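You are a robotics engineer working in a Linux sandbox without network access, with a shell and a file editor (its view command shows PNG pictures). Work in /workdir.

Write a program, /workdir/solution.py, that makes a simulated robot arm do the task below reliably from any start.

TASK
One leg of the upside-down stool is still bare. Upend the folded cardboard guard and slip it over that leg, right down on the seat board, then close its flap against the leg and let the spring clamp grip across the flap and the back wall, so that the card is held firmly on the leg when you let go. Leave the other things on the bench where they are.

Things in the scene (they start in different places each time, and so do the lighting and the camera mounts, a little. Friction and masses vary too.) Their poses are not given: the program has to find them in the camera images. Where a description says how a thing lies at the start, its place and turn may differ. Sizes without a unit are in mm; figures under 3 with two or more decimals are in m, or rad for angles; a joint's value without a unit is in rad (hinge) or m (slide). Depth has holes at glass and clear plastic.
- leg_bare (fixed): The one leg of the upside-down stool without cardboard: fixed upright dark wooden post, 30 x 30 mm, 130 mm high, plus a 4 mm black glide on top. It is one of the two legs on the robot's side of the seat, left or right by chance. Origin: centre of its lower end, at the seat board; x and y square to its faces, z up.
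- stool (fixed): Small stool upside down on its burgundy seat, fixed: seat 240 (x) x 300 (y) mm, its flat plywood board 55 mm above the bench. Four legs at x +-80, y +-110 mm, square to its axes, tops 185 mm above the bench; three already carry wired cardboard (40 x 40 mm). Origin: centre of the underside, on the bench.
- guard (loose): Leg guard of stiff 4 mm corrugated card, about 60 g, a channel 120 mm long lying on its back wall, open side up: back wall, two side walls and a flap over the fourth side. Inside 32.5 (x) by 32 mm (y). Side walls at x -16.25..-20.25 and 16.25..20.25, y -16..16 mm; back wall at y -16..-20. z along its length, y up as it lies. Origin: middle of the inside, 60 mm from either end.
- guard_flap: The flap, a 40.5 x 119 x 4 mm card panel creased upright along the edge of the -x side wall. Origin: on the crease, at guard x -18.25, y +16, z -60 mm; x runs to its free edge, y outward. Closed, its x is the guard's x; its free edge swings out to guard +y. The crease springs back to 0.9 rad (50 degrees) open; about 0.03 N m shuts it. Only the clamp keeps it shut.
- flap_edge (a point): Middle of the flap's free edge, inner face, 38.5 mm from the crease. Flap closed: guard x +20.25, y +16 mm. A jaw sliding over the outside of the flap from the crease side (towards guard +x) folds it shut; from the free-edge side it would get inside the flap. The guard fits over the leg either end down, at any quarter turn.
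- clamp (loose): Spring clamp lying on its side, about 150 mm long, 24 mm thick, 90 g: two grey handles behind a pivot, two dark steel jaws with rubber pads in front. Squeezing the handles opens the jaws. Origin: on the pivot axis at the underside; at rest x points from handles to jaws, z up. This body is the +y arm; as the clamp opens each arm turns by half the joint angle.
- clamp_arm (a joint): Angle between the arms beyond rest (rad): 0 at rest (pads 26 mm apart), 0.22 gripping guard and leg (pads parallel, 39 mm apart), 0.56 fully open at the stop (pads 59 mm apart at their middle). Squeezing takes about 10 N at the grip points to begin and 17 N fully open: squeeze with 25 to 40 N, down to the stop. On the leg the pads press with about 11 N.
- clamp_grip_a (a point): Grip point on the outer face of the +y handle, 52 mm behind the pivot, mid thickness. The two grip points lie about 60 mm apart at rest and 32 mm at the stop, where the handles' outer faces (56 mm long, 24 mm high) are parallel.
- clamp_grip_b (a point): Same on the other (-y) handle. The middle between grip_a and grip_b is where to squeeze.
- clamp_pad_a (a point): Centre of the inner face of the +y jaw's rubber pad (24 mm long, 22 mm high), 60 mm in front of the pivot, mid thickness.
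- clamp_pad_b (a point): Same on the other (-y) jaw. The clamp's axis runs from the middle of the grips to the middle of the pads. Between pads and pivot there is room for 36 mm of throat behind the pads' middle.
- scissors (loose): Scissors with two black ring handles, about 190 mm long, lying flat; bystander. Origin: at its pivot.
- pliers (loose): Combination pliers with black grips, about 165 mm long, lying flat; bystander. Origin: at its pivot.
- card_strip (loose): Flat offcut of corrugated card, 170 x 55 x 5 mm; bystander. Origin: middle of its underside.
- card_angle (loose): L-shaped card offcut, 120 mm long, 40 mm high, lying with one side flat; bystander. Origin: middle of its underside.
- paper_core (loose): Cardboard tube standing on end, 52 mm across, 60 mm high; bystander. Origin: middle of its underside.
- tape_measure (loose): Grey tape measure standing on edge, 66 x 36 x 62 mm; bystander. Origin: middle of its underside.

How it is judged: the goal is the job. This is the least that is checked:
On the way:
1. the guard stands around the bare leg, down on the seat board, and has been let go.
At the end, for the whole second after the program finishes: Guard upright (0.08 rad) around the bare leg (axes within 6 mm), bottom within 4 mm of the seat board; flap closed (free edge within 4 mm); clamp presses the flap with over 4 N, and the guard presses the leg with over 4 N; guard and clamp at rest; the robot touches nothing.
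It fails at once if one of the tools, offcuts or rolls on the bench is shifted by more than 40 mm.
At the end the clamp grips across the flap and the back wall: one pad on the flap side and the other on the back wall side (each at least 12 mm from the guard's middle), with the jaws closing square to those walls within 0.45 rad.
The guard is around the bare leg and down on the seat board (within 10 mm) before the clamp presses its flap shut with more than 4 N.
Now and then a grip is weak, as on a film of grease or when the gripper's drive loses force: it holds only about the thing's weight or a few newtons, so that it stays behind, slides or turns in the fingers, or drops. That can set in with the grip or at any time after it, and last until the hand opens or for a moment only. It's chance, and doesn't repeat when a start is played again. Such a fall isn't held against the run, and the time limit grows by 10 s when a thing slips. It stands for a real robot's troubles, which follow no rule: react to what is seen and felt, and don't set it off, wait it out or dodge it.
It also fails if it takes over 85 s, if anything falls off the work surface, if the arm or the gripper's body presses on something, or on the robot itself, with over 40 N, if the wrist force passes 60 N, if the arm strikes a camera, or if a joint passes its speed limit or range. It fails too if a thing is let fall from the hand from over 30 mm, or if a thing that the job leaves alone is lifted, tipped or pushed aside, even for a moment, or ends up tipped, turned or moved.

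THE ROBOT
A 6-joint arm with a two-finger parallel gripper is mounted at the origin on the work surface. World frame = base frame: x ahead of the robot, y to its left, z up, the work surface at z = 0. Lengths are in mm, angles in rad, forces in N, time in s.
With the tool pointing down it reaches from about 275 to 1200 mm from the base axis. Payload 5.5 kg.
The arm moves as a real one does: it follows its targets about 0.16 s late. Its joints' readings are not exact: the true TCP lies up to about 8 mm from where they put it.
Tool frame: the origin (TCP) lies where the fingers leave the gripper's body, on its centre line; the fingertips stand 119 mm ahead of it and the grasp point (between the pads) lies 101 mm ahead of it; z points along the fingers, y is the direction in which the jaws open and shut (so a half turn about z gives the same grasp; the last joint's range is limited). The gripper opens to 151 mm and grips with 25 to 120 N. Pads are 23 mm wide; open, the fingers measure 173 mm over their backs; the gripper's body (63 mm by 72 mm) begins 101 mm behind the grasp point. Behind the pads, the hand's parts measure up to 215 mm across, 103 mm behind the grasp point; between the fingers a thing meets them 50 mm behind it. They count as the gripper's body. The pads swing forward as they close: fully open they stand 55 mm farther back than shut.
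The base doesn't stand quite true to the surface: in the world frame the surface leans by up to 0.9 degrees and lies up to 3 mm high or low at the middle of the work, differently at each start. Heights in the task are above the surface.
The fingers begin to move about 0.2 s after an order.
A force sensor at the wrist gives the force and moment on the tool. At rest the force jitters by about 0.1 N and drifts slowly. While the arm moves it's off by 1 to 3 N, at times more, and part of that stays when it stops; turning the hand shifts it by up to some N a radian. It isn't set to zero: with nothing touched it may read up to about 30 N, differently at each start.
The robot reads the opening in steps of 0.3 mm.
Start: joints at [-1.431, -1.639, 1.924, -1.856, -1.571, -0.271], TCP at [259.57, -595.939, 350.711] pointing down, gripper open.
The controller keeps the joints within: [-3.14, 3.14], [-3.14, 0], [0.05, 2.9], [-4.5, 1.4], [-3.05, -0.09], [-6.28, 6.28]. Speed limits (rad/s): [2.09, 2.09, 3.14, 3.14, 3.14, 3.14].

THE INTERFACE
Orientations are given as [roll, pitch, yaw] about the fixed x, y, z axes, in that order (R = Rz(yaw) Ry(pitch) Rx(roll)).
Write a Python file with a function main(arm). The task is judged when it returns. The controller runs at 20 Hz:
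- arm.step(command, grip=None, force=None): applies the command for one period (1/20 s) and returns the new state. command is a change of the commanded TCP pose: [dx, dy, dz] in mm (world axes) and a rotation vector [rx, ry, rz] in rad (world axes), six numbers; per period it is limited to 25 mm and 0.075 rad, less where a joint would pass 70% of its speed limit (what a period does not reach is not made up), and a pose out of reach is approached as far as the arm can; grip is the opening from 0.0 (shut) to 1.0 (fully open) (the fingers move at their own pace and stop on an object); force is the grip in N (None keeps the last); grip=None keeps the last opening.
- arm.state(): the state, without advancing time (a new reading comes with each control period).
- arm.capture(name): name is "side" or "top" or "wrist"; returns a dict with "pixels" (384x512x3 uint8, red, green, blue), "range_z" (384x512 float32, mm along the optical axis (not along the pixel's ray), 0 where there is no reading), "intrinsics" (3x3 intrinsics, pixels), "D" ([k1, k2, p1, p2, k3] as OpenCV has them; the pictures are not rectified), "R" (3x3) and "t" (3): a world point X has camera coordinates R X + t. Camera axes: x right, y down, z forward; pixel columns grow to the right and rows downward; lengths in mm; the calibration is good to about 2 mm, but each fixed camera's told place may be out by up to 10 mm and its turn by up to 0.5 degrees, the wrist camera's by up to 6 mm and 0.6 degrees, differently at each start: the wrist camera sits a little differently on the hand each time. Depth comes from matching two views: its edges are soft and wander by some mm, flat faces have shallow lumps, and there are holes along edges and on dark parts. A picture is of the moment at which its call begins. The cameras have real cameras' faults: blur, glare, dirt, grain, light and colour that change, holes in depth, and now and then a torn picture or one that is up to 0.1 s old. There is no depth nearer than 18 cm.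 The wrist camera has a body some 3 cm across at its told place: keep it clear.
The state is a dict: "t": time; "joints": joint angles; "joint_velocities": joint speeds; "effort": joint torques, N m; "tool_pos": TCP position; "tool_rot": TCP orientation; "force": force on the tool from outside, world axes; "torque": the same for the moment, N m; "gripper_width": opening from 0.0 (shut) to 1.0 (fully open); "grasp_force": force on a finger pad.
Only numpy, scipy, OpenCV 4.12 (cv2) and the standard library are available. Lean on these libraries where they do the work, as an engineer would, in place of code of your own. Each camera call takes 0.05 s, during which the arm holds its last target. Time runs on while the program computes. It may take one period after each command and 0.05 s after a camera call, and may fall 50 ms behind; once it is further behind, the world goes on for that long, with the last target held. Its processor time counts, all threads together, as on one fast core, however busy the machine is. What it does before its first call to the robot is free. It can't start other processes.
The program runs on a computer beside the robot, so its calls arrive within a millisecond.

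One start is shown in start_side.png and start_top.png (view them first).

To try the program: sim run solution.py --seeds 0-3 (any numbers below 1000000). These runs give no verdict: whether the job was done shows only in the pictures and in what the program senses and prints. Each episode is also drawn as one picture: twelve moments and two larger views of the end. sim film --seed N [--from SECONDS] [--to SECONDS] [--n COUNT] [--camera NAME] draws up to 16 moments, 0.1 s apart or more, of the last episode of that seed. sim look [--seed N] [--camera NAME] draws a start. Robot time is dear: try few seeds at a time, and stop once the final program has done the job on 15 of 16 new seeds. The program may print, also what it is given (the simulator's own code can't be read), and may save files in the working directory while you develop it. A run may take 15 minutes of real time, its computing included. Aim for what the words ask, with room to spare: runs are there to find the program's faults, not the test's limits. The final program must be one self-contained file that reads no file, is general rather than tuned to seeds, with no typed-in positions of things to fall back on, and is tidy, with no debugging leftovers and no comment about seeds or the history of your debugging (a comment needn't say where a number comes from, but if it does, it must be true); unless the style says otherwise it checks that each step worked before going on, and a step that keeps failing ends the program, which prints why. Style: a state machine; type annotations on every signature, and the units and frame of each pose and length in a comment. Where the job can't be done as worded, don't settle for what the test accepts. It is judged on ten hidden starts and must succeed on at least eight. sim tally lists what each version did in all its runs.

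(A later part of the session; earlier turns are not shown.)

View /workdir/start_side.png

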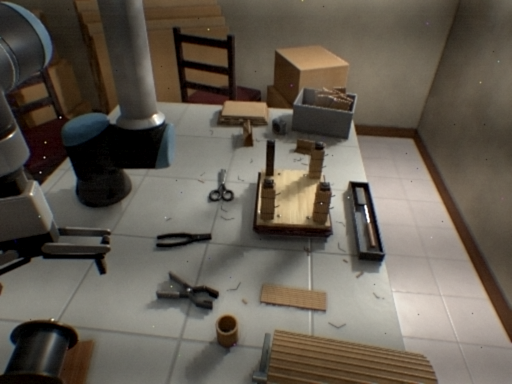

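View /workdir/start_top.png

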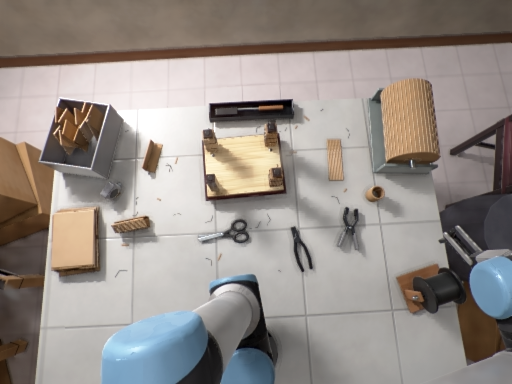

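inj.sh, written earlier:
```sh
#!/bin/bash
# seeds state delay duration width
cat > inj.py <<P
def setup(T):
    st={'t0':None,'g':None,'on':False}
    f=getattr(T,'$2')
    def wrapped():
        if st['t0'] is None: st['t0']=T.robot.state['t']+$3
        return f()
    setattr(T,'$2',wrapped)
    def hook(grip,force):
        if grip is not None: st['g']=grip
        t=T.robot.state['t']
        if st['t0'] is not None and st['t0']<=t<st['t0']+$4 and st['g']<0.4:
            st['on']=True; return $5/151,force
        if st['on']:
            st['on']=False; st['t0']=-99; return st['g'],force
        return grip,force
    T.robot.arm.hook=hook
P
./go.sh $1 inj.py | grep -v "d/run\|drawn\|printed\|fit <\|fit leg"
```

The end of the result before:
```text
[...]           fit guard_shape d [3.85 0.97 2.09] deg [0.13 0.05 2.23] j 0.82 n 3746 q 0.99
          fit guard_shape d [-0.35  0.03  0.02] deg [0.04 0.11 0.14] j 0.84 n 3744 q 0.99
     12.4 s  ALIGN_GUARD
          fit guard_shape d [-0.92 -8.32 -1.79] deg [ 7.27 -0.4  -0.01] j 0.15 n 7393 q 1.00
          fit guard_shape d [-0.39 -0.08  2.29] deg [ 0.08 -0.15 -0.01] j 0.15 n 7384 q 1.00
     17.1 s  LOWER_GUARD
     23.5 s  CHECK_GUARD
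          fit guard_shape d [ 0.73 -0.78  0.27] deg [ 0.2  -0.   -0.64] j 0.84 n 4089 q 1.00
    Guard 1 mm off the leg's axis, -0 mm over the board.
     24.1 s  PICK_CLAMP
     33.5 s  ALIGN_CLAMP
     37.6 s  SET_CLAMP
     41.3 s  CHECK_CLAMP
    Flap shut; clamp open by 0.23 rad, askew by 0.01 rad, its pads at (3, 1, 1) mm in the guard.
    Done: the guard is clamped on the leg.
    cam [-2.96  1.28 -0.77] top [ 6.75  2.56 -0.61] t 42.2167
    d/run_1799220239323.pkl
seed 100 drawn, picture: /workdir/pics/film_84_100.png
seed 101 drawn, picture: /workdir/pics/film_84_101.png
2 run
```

```bash
cd /workdir; ./inj.sh 40 lift_guard 0 0.7 43; ./inj.sh 41 pick_clamp 0 1.2 62; ./inj.sh 42 lift_clamp 0.1 0.6 75; sed -n 1,75p solution.py; awk 'length>100{print FNR": "$0}' solution.py; grep -n "print(" solution.py
```

```text
seed 40: ran (51.78 s, 2.53 s of it while the program computed)
  peaks (forces smoothed over 0.04 s; joint_speed as a share of its limit): {'wrist_N': 11.54, 'joint_speed': 0.44}
      0.0 s  SURVEY
      0.9 s  PICK_GUARD
      8.0 s  ALIGN_GUARD
      8.6 s  ALIGN_GUARD failed: the grip gave way (opening 29 mm)
      8.6 s  RECOVER
     10.7 s  SEARCH
     13.5 s  PICK_GUARD
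     22.9 s  ALIGN_GUARD
     27.9 s  LOWER_GUARD
     34.1 s  CHECK_GUARD
    Guard 3 mm off the leg's axis, 0 mm over the board.
     34.6 s  PICK_CLAMP
     41.8 s  ALIGN_CLAMP
     45.5 s  SET_CLAMP
     49.2 s  CHECK_CLAMP
    Flap shut; clamp open by 0.23 rad, askew by 0.00 rad, its pads at (2, 0, -1) mm in the guard.
    Done: the guard is clamped on the leg.
    cam [-1.72 -3.35  2.82] top [ -9.75 -13.97 -11.4 ] t 50.125
1 run
seed 41: ran (45.69 s, 2.14 s of it while the program computed)
  peaks (forces smoothed over 0.04 s; joint_speed as a share of its limit): {'wrist_N': 26.31, 'joint_speed': 0.49}
      0.0 s  SURVEY
      0.9 s  PICK_GUARD
      7.4 s  ALIGN_GUARD
     12.4 s  LOWER_GUARD
     19.8 s  CHECK_GUARD
    Guard 4 mm off the leg's axis, -0 mm over the board.
     20.3 s  PICK_CLAMP
     27.8 s  PICK_CLAMP failed: the fingers closed to 62 mm, not 31 mm
     27.8 s  RECOVER
     30.3 s  PICK_CLAMP
     35.0 s  ALIGN_CLAMP
     39.3 s  SET_CLAMP
     42.9 s  CHECK_CLAMP
    Flap shut; clamp open by 0.22 rad, askew by 0.04 rad, its pads at (2, 0, -0) mm in the guard.
    Done: the guard is clamped on the leg.
    cam [ 2.52  1.24 -3.49] top [-1.22  3.91  6.31] t 43.8167
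1 run
seed 42: ran (46.49 s, 1.89 s of it while the program computed)
  peaks (forces smoothed over 0.04 s; joint_speed as a share of its limit): {'wrist_N': 11.76, 'joint_speed': 0.42}
      0.0 s  SURVEY
      1.0 s  PICK_GUARD
      8.4 s  ALIGN_GUARD
     13.5 s  LOWER_GUARD
     19.6 s  CHECK_GUARD
    Guard 1 mm off the leg's axis, 1 mm over the board.
     20.2 s  PICK_CLAMP
     28.2 s  PICK_CLAMP failed: the grip gave way (opening 36 mm)
     28.2 s  RECOVER
     30.8 s  PICK_CLAMP
     35.6 s  ALIGN_CLAMP
     40.3 s  SET_CLAMP
     43.8 s  CHECK_CLAMP
    Flap shut; clamp open by 0.22 rad, askew by -0.01 rad, its pads at (2, 0, -2) mm in the guard.
    Done: the guard is clamped on the leg.
    cam [-0.78 -1.88  0.95] top [10.17 -2.27 10.79] t 44.7333
1 run
"""Slip the cardboard guard over the stool's bare leg and fix it with the spring clamp.

The top camera gives rough poses, the wrist camera exact ones: models made of boxes are
fitted to the depth pictures. The guard is gripped at a slant, so that a quarter turn of the
hand stands it up, and is lowered over the leg under force control. The clamp is squeezed
open and slid on from the crease side, so that its jaw folds the flap.

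Units: mm, rad, N, s. A pose is a 4 x 4 matrix in the world (= robot base) frame, unless its
comment names another frame; in `a @ shift(...)` the offset is in the frame of a, and in
`shift(...) @ a` in the frame that a is given in. The tool, guard, clamp and leg frames are
those of the task. Heights for travel are those of the pads over the world's z = 0.
"""
from __future__ import annotations

import itertools
from collections import Counter
from dataclasses import dataclass, replace
from enum import Enum, auto
from typing import Any, Callable, Iterator, Sequence

import cv2
import numpy as np
from scipy import ndimage
from scipy.optimize import least_squares
from scipy.spatial import cKDTree
from scipy.spatial.transform import Rotation

Array = np.ndarray
X, Y, Z = np.eye(3)

# Arm: Denavit-Hartenberg lengths (mm) and twists (rad), joint ranges (rad), speeds (rad/s).
DH_D = (181.0, 0.0, 0.0, 174.0, 120.0, 281.062)
DH_A = (0.0, -613.0, -571.0, 0.0, 0.0, 0.0)
DH_TWIST = (np.pi / 2, 0.0, 0.0, np.pi / 2, -np.pi / 2, 0.0)
JOINT_MIN = np.array([-3.14, -3.14, 0.05, -4.5, -3.05, -6.28])
JOINT_MAX = np.array([3.14, 0.0, 2.9, 1.4, -0.09, 6.28])
JOINT_SPEED = np.array([2.09, 2.09, 3.14, 3.14, 3.14, 3.14])
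PERIOD = 0.05  # s
FAST = 420.0  # mm/s
MOST_TILT = 0.88  # rad: of the hand from straight down, when it lays something on the bench

# Hand (mm, tool frame).
FULL_OPENING = 151.0
GRASP_Z = 101.0  # middle of the pads, fingers shut
TIP_Z = 119.0  # fingertips, fingers shut
TIP_UNSEEN = 5.5  # the tips reach this far beyond the bulk of their depth points
PAD_HALF_WIDTH = 11.5
STAND_OFF = 90.0  # how far short of a grip the hand stops to look
LOOK_BACK = 65.0  # how far the hand draws back after letting go
GRIP_TOLERANCE = 5.0  # on the opening
FINGER_LINK = 80.0  # radius of the arc on which the pads swing

# Stool (mm).
BOARD_HEIGHT = 55.0  # above the bench
LEG_LENGTH = 130.0  # above the board
LEG_X, LEG_Y = 80.0, 110.0  # stool frame

# Guard (mm, guard frame), its flap (rad) and the grip on it.
GUARD_HALF_LENGTH = 60.0
GUARD_WIDTH = 40.5
FLAP_OPEN = 0.85
FLAP_BIAS = 0.75  # a fit seen from the flap side lies this far towards the crease
GUARD_OPENING = 66.0  # mm between the fingers on the way in and out
GUARD_FORCE = 27.0  # N

# Clamp: joint angles (rad) and the grip on it.
CLAMP_ON_LEG = 0.22
CLAMP_STOP = 0.56
CLAMP_SQUEEZED = 31.0  # mm between the fingers with the handles at the stop
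CLAMP_OPENING = 80.0  # mm between the fingers on the way in and out
CLAMP_FORCE = 35.0  # N
CLAMP_RUN_UP = 58.0  # mm that the open jaws slide on to the guard

ANY_POSE = (20, 20, 20, 0.3, 0.3, 0.3, 0.1)  # spread of a rough pose, as fit_model takes it
MAX_TRIES = 5  # of any one state
481:def footprint(points: Array) -> tuple[Array, Array, float, float]:
504:    middle, along, length, _ = footprint(points)
791:                print(f"Giving up: {state.name} keeps coming round. "
794:            print(f"{self.robot.state['t']:5.1f} s  {state.name}")
798:                print(f"{self.robot.state['t']:5.1f} s  {state.name} failed: {failure}")
802:        print("Done: the guard is clamped on the leg.")
821:                if np.all(np.abs(np.subtract((*footprint(blob)[2:], top), size)) < (32, 25, 13)):
854:            middle, along, length, width = footprint(blob)
1287:        print(f"Guard {np.hypot(x, y):.0f} mm off the leg's axis, "
1407:        print(f"Flap {'open' if flap_open else 'shut'}; clamp open by {fit.joint:.2f} rad, askew "
```

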